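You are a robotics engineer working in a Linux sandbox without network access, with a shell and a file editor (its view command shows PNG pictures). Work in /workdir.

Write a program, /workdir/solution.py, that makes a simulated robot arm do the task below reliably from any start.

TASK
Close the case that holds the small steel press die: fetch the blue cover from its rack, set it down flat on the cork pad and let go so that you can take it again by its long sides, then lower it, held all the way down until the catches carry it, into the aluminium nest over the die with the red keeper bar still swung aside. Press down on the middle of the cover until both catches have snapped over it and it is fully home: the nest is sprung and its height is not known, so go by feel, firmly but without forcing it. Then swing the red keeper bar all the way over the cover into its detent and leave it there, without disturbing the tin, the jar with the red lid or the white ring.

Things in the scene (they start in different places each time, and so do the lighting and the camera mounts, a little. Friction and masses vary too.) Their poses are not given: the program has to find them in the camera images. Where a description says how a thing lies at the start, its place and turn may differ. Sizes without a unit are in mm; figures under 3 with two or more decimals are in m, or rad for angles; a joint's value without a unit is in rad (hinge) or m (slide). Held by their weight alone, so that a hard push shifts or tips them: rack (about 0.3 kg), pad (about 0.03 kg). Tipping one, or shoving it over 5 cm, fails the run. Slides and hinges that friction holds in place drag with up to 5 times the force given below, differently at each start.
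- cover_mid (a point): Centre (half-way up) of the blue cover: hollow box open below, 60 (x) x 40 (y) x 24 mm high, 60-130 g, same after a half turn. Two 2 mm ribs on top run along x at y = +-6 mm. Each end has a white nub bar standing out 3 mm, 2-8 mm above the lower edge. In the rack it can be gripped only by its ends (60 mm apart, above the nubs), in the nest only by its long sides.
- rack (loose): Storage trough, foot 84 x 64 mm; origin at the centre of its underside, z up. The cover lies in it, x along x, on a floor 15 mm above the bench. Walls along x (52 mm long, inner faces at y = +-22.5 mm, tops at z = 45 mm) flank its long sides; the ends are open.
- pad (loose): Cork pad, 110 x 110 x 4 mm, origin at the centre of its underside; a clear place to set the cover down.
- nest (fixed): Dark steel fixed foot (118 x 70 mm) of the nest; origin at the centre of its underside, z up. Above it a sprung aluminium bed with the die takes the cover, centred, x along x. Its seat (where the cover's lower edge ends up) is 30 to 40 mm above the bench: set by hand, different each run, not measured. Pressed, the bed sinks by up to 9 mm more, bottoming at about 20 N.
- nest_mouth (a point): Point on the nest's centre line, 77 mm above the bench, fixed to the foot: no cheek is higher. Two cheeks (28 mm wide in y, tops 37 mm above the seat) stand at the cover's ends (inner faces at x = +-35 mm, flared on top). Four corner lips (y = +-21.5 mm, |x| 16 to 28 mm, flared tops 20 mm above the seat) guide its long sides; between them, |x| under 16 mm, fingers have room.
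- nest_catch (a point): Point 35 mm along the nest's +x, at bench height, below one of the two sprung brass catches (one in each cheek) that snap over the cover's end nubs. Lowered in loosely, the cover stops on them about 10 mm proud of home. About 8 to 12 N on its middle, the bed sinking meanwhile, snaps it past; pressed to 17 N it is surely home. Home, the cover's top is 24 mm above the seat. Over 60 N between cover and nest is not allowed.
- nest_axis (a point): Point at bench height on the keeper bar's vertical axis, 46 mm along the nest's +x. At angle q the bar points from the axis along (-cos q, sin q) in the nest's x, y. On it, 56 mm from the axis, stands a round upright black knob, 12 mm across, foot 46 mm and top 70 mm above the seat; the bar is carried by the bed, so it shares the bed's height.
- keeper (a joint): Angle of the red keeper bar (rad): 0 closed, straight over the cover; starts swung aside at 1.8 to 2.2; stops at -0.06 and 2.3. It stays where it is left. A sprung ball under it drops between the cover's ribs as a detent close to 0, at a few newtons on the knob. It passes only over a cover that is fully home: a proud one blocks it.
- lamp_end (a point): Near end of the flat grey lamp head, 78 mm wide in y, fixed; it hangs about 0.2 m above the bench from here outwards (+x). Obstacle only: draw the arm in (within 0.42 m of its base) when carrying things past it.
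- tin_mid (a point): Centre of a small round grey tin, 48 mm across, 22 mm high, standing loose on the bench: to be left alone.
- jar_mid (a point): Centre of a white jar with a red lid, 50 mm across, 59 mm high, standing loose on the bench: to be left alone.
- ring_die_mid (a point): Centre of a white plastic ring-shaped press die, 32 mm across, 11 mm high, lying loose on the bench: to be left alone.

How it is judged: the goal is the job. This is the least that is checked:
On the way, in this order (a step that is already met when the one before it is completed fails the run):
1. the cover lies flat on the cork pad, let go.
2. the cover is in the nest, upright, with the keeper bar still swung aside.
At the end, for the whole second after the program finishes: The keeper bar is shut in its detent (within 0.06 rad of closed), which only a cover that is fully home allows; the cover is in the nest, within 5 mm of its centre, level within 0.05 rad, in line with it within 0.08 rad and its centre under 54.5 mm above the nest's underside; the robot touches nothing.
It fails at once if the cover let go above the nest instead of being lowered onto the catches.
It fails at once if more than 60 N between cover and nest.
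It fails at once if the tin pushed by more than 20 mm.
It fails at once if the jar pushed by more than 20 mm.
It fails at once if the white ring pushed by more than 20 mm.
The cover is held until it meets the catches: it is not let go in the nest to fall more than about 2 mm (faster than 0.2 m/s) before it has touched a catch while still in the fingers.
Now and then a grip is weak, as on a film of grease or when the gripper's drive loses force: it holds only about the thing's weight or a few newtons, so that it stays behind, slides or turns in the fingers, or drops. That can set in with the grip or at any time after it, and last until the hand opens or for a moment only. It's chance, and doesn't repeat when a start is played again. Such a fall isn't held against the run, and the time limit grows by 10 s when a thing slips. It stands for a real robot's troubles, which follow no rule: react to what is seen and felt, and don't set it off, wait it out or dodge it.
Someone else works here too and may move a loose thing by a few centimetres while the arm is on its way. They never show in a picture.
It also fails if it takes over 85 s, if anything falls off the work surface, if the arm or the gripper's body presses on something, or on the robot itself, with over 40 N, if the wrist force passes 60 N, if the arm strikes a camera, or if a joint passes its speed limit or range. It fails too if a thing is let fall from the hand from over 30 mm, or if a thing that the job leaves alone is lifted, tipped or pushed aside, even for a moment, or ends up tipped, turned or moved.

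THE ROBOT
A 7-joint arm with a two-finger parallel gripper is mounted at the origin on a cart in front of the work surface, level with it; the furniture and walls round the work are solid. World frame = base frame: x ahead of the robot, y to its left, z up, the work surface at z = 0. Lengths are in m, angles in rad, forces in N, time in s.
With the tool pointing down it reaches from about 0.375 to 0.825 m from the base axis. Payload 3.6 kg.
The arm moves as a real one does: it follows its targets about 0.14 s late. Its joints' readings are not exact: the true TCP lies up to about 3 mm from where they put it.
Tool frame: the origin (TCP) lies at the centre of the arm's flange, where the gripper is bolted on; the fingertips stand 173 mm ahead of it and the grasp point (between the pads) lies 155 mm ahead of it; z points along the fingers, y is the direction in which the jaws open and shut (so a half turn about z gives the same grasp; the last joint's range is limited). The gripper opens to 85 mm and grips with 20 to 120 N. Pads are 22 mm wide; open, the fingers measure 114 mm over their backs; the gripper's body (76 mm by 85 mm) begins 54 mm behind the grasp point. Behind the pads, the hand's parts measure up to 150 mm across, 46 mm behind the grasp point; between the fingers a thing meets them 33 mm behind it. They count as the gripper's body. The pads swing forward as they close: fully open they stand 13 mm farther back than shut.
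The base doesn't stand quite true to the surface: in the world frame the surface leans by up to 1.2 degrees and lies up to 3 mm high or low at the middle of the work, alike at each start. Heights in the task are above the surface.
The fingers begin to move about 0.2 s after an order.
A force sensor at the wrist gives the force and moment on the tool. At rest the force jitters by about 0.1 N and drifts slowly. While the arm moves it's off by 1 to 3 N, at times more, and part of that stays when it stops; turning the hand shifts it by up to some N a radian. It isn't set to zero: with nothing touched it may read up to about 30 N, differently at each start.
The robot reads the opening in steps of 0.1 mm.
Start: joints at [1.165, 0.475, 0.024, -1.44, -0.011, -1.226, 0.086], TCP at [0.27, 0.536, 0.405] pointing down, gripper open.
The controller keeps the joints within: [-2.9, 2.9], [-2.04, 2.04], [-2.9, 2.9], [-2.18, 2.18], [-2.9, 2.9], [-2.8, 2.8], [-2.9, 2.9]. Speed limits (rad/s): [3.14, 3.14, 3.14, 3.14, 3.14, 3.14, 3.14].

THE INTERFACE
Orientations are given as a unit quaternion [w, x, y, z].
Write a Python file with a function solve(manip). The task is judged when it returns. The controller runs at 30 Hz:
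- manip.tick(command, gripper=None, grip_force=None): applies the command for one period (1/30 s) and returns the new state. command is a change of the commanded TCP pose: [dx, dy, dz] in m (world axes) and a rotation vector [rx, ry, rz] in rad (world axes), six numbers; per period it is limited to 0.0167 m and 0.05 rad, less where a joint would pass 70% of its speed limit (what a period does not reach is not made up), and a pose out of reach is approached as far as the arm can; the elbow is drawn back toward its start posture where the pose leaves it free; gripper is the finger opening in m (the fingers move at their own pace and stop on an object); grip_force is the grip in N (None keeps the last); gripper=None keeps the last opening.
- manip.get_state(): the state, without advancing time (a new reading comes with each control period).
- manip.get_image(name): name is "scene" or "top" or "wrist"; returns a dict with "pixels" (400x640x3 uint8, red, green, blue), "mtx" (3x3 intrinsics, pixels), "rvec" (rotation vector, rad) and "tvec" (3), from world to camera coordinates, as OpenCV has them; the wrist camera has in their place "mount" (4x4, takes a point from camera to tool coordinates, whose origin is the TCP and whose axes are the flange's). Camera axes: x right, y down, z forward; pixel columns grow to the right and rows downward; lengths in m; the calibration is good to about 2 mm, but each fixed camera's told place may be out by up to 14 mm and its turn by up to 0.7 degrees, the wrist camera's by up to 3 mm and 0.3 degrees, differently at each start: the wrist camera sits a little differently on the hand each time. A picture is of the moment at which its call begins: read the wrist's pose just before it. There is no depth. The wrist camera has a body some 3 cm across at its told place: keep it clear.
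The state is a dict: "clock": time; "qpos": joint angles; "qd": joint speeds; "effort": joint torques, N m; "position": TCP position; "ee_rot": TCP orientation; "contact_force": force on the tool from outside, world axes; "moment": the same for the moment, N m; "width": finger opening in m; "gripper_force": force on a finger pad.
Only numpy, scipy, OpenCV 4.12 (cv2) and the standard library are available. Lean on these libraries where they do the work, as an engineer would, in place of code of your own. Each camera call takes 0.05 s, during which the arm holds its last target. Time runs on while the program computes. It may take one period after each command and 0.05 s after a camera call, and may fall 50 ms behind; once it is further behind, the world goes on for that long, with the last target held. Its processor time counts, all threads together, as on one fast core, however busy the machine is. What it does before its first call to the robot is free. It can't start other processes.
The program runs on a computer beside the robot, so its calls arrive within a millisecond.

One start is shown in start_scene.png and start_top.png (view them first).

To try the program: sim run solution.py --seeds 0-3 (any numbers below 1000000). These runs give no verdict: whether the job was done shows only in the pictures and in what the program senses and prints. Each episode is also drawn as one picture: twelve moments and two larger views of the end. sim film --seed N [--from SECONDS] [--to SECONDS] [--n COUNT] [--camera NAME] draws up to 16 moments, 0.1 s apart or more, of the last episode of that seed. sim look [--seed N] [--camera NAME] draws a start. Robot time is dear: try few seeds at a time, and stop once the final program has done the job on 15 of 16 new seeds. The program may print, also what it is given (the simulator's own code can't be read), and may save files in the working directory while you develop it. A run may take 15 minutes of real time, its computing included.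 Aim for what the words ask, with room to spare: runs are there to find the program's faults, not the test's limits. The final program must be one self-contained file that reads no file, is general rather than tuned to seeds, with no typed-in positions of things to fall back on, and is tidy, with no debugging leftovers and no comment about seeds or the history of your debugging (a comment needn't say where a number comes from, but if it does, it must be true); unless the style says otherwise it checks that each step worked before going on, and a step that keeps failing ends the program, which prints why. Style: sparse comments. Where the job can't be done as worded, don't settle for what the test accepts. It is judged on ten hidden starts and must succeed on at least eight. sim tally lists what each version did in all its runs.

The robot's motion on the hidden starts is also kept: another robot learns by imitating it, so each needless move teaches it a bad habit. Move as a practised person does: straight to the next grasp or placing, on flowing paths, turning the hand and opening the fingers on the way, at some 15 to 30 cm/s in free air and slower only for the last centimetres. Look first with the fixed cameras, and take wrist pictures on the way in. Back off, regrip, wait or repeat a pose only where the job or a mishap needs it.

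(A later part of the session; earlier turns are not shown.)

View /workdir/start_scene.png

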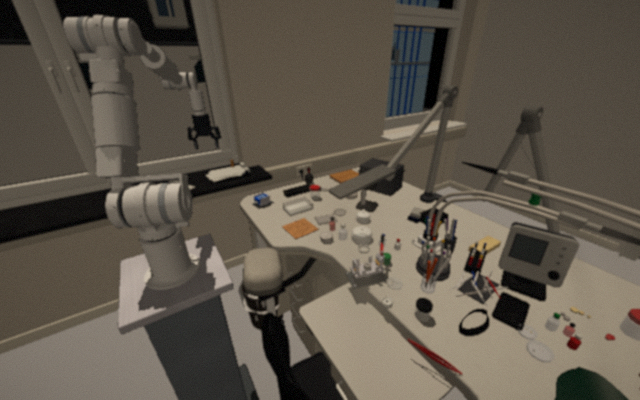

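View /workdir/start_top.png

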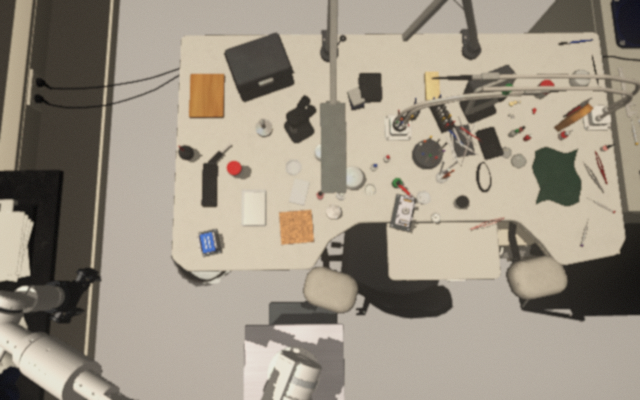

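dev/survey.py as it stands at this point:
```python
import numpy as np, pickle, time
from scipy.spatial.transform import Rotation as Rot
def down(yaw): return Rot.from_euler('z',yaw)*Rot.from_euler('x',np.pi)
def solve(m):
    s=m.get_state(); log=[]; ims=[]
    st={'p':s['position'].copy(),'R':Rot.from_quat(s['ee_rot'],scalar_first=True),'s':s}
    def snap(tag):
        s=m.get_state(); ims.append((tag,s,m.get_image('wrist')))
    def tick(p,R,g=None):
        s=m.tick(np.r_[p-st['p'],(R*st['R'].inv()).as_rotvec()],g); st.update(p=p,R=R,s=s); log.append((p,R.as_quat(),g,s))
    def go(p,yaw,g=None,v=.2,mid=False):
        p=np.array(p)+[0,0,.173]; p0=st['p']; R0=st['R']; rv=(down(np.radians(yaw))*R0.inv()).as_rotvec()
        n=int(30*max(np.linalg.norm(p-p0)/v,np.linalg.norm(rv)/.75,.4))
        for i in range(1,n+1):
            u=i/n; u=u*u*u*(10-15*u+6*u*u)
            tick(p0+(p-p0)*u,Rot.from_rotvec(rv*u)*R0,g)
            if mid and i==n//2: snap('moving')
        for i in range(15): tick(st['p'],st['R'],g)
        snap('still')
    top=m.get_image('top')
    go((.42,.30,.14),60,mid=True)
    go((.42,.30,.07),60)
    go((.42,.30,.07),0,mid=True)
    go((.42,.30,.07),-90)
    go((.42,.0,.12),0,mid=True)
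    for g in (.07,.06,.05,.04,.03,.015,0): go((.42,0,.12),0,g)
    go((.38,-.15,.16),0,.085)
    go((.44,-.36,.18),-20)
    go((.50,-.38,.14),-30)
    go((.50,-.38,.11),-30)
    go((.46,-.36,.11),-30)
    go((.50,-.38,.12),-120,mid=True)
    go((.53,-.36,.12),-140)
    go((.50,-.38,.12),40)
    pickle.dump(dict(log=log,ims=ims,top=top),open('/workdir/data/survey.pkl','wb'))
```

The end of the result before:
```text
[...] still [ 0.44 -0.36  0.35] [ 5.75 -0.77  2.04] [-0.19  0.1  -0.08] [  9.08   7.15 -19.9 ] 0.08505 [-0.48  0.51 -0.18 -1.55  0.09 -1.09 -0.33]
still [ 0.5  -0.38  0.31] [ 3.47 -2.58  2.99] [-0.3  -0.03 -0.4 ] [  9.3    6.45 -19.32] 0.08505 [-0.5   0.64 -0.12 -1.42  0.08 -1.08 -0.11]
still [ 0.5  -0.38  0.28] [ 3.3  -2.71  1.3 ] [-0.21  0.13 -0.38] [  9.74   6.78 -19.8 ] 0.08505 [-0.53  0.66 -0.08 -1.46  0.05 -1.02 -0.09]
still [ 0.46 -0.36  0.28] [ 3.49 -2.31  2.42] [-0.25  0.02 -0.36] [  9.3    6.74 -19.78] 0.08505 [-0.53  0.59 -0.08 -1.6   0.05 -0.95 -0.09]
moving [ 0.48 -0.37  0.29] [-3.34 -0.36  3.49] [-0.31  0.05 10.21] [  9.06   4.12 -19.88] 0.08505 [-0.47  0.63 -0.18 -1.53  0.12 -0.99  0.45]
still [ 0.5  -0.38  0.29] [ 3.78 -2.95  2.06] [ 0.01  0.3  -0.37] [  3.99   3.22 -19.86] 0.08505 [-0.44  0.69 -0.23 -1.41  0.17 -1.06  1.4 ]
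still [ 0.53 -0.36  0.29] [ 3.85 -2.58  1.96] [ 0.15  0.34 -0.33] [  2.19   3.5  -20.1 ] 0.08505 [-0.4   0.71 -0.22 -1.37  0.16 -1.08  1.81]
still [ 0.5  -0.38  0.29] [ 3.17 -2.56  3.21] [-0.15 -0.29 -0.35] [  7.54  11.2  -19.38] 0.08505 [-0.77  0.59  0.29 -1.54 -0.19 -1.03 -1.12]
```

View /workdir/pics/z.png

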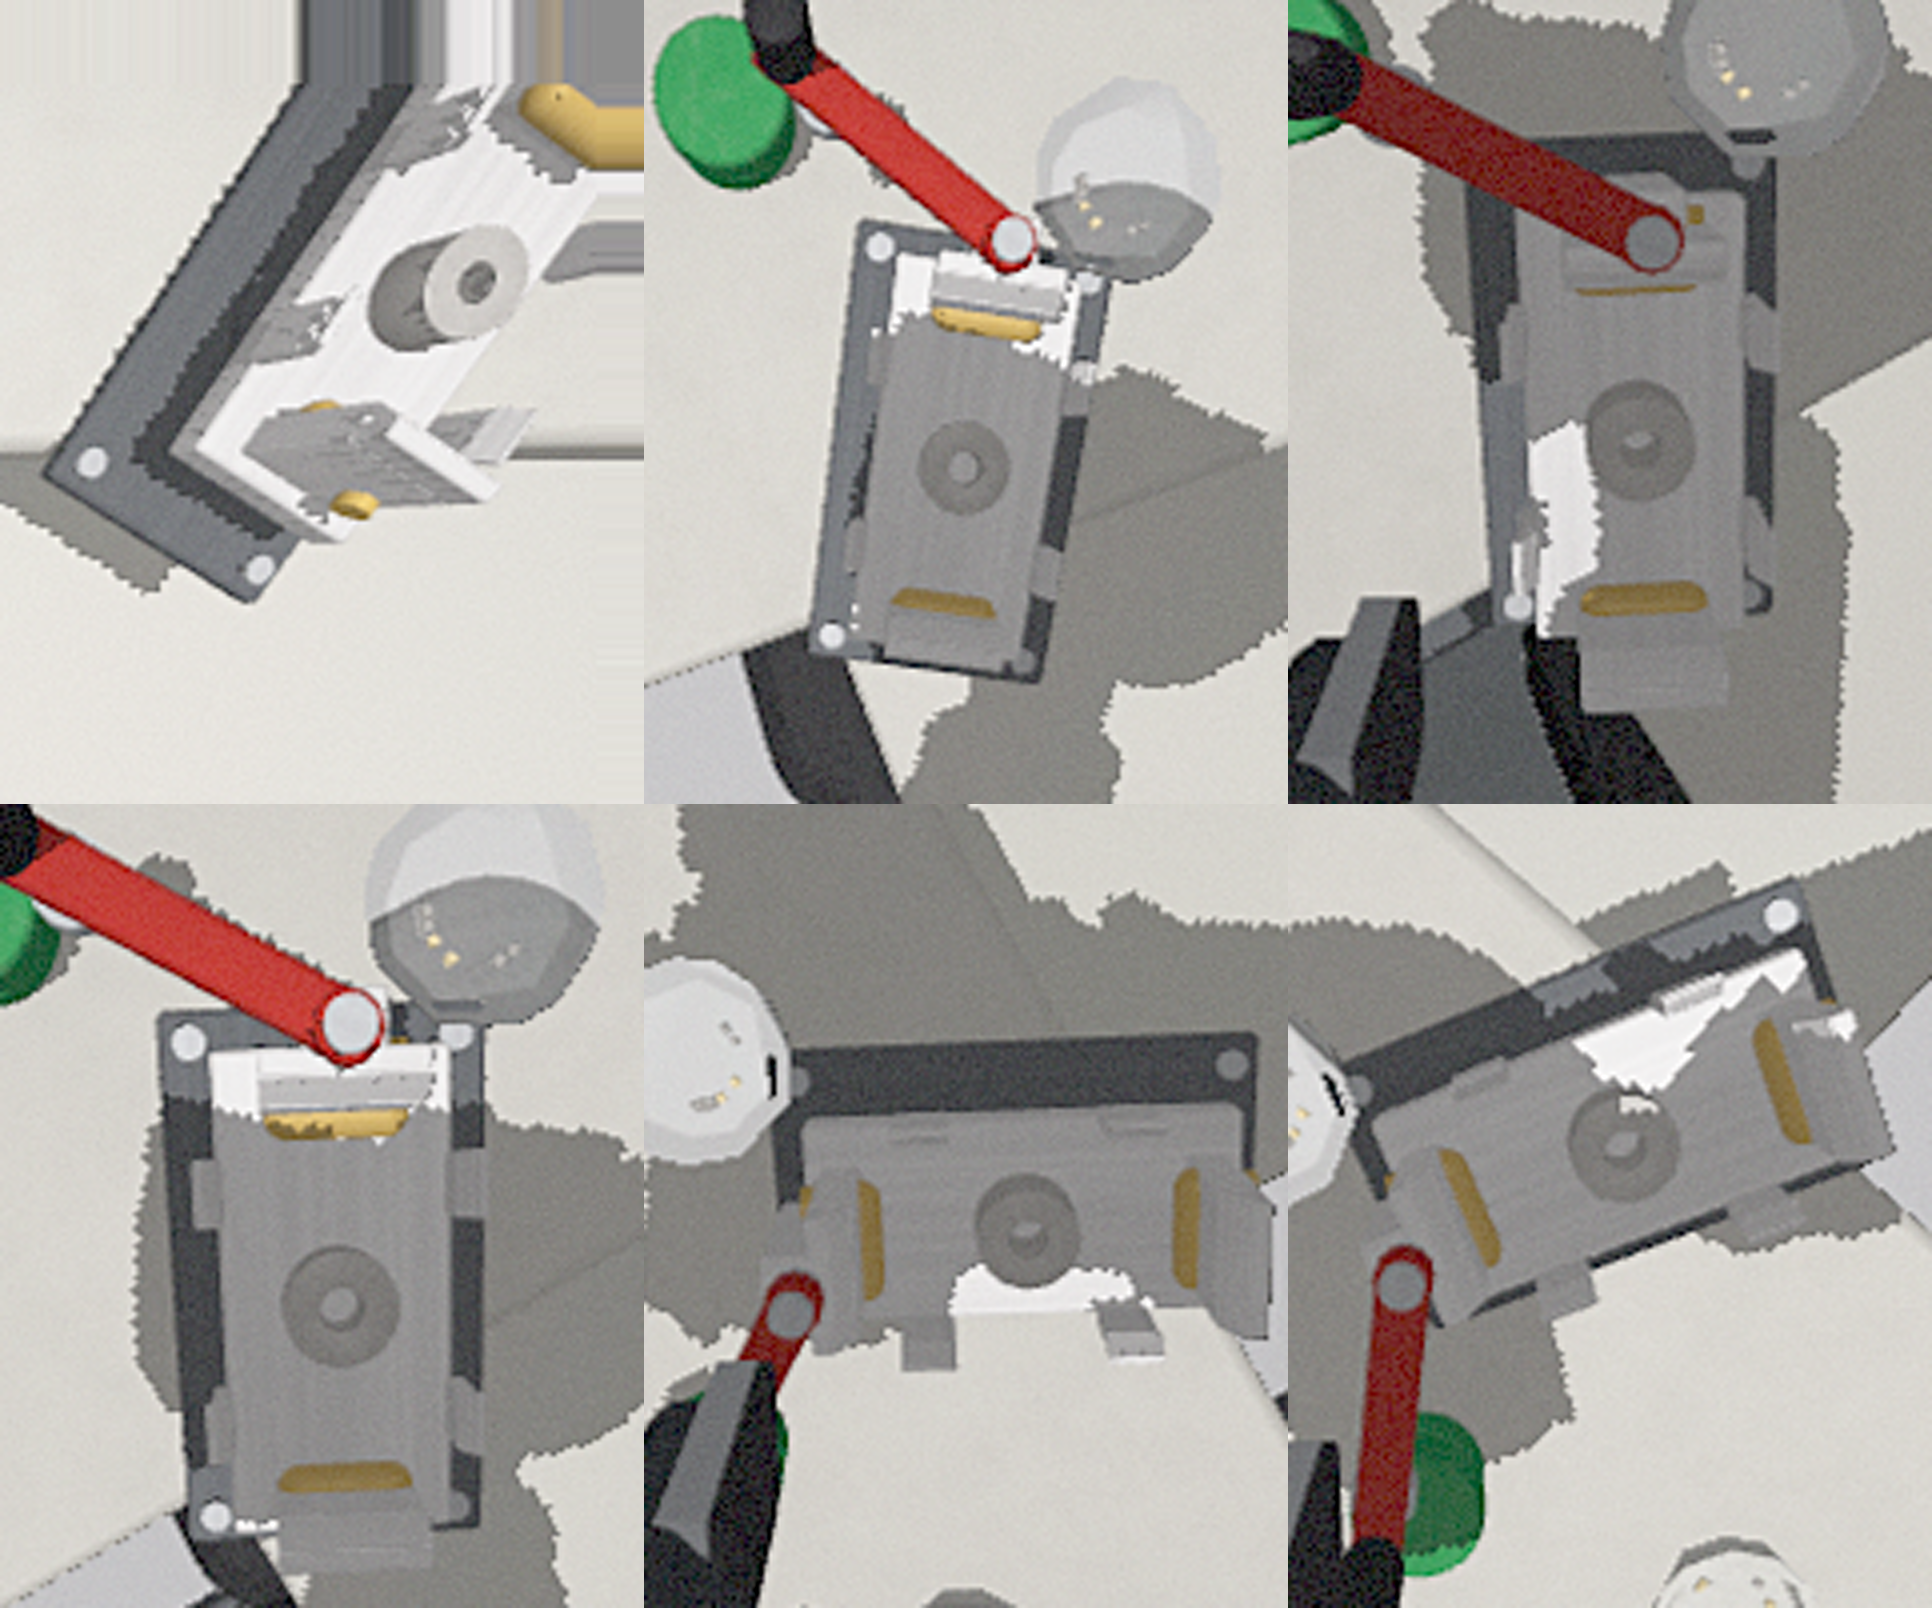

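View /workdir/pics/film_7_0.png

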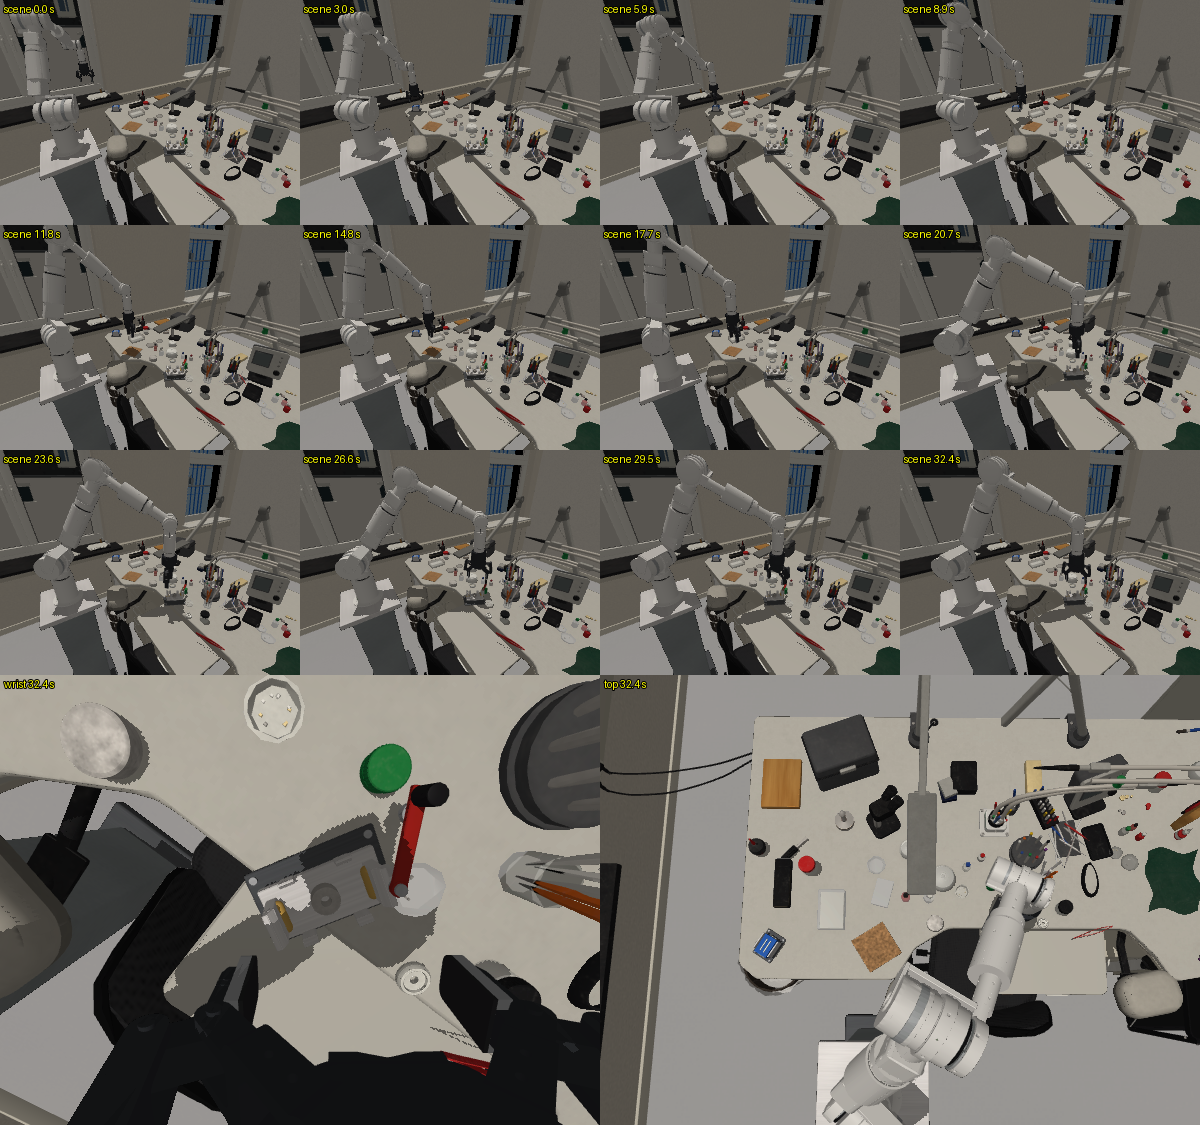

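```bash
cd /workdir; python3 - <<'E'
import pickle,cv2,numpy as np,glob
o=[]
for f in sorted(glob.glob('data/start_*.pkl')):
    d=pickle.load(open(f,'rb')); w=d['wrist']; im=w['pixels']
    c=cv2.resize((255*(im[235:345,235:525]/255.)**.6).astype(np.uint8),None,fx=3,fy=3,interpolation=cv2.INTER_CUBIC)
    Ti=np.linalg.inv(w['mount'])
    for y in(-.0427,.0427):
      for x in (-.011,.011):
        for z in (.160,.1225):
            p=w['mtx']@(Ti@[x,y,z,1])[:3]; p=p[:2]/p[2]
            cv2.circle(c,(int((p[0]-235+.5)*3),int((p[1]-235+.5)*3)),2,(255,0,0),-1)
    o.append(c)
cv2.imwrite('pics/z.png',np.vstack([np.hstack(o[i:i+2]) for i in (0,2,4)])[...,::-1])
E
mkdir -p looks; for s in $(seq 6 29); do f=$(sim look --seed $s --camera top | awk '{print $2}'); mv $f looks/top_$s.png; done
python3 - <<'E'
import cv2,numpy as np
I=[cv2.resize(cv2.imread('/workdir/looks/top_%d.png'%s)[140:290,160:480],None,fx=1.5,fy=1.5,interpolation=cv2.INTER_CUBIC) for s in range(6,30)]
cv2.imwrite('/workdir/pics/o.png',np.vstack([np.hstack(I[i:i+4]) for i in range(0,24,4)]))
E
```

View /workdir/pics/z.png

View /workdir/pics/o.png

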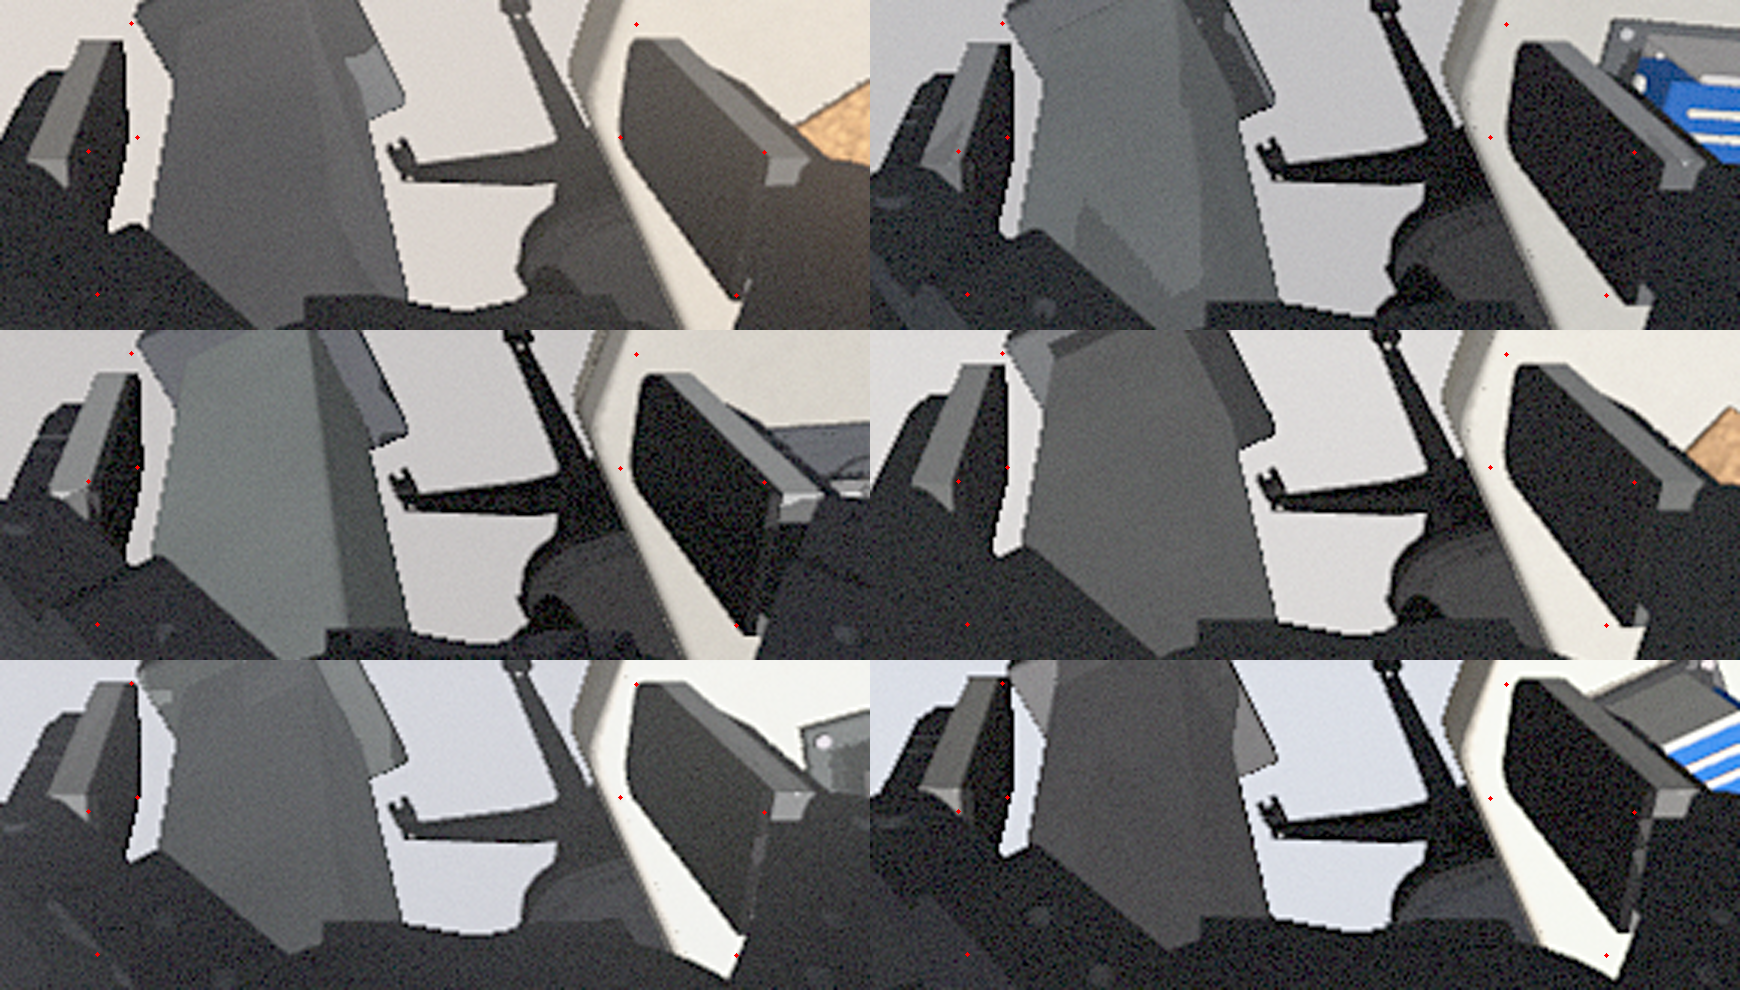

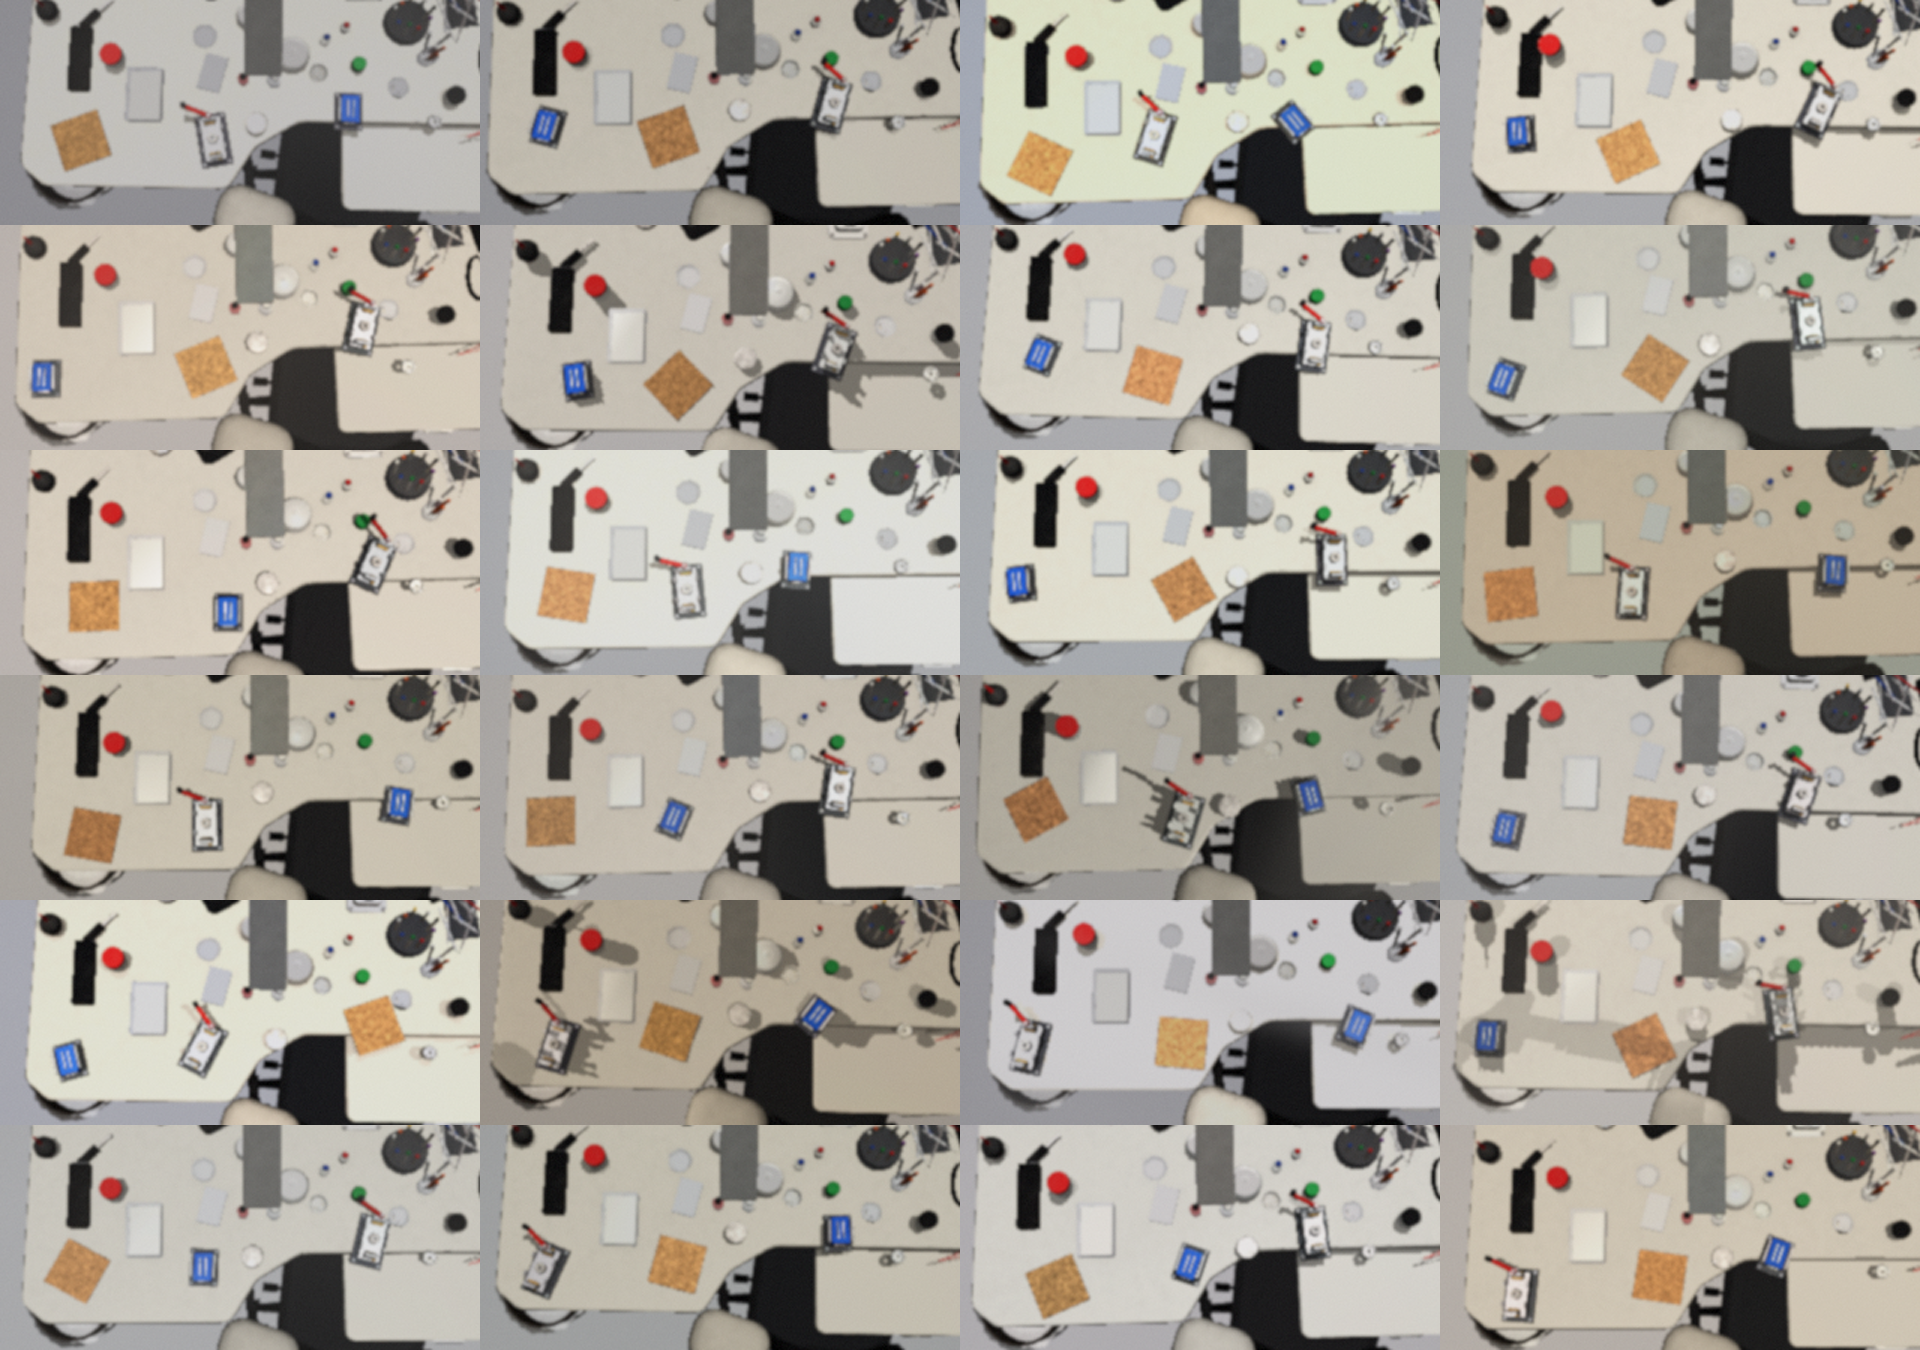

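```bash
cd /workdir; cat > dev/plot.py <<'E'
import cv2,numpy as np
COL=[(0,0,220),(0,160,0),(220,0,0),(0,160,200),(160,0,160),(0,0,0)]
def plot(panels,fn,W=1800,H=230):
    out=[]
    for name,t,Y in panels:
        Y=np.asarray(Y,float).reshape(len(t),-1); t=np.asarray(t); im=np.full((H,W,3),255,np.uint8)
        lo,hi=np.nanmin(Y),np.nanmax(Y); hi+=1e-9
        step=10**np.floor(np.log10((hi-lo)/2)); step*= 2 if (hi-lo)/step>10 else 1
        fy=lambda y:(H-10-(y-lo)/(hi-lo)*(H-20)); fx=lambda x:50+(x-t[0])/(t[-1]-t[0])*(W-60)
        for g in np.arange(np.ceil(lo/step)*step,hi,step): cv2.line(im,(50,int(fy(g))),(W,int(fy(g))),(220,220,220)); cv2.putText(im,'%g'%round(g,5),(0,int(fy(g))+4),0,.4,(0,0,0))
        for g in np.arange(np.ceil(t[0]),t[-1]): cv2.line(im,(int(fx(g)),0),(int(fx(g)),H),(220,220,220)); cv2.putText(im,'%d'%g,(int(fx(g)),H-2),0,.4,(0,0,0))
        for k in range(Y.shape[1]): cv2.polylines(im,[(np.c_[fx(t),fy(Y[:,k])]*16).astype(np.int32)],False,COL[k],1,cv2.LINE_AA,4)
        cv2.putText(im,name,(60,14),0,.5,(0,0,0)); out.append(im)
    cv2.imwrite(fn,np.vstack(out))
E
python3 - <<'E'
import sys;sys.path.insert(0,'dev')
from plot import *
import pickle
from scipy.spatial.transform import Rotation as Rot
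from scipy.optimize import least_squares
from scipy.signal import lfilter
d=pickle.load(open('/workdir/data/survey.pkl','rb'));L=d['log']
t=np.array([l[3]['clock'] for l in L]);P=np.array([l[0] for l in L])+[.0032,-.0026,.0026];M=np.array([l[3]['position'] for l in L])
tt=np.arange(0,t[-1],.001); idx=np.clip(np.searchsorted(t-1/30,tt,side='right')-1,0,None); U=P[idx]
def model(x):
    y=U-U[0]
    for tau in x[1:]:
        a=np.exp(-.001/tau); y=lfilter([1-a],[1,-a],y,axis=0)
    return np.stack([np.interp(t-x[0],tt,y[:,k]) for k in range(3)],1)+U[0]
r=least_squares(lambda x:(model(x)-M).ravel()*1e3,[.05,.04,.03],loss='soft_l1',bounds=(1e-3,1));print(r.x)
E=(M-model(r.x))*1e3
F=np.array([l[3]['contact_force'] for l in L])
plot([('pos',t,M),('res',t,E),('F',t,F-F[0]),('w',t,[l[3]['width'] for l in L])],'pics/p.png',H=280)
E
```

View /workdir/pics/p.png

```text
[0.07360042 0.03823815 0.03820674]
```

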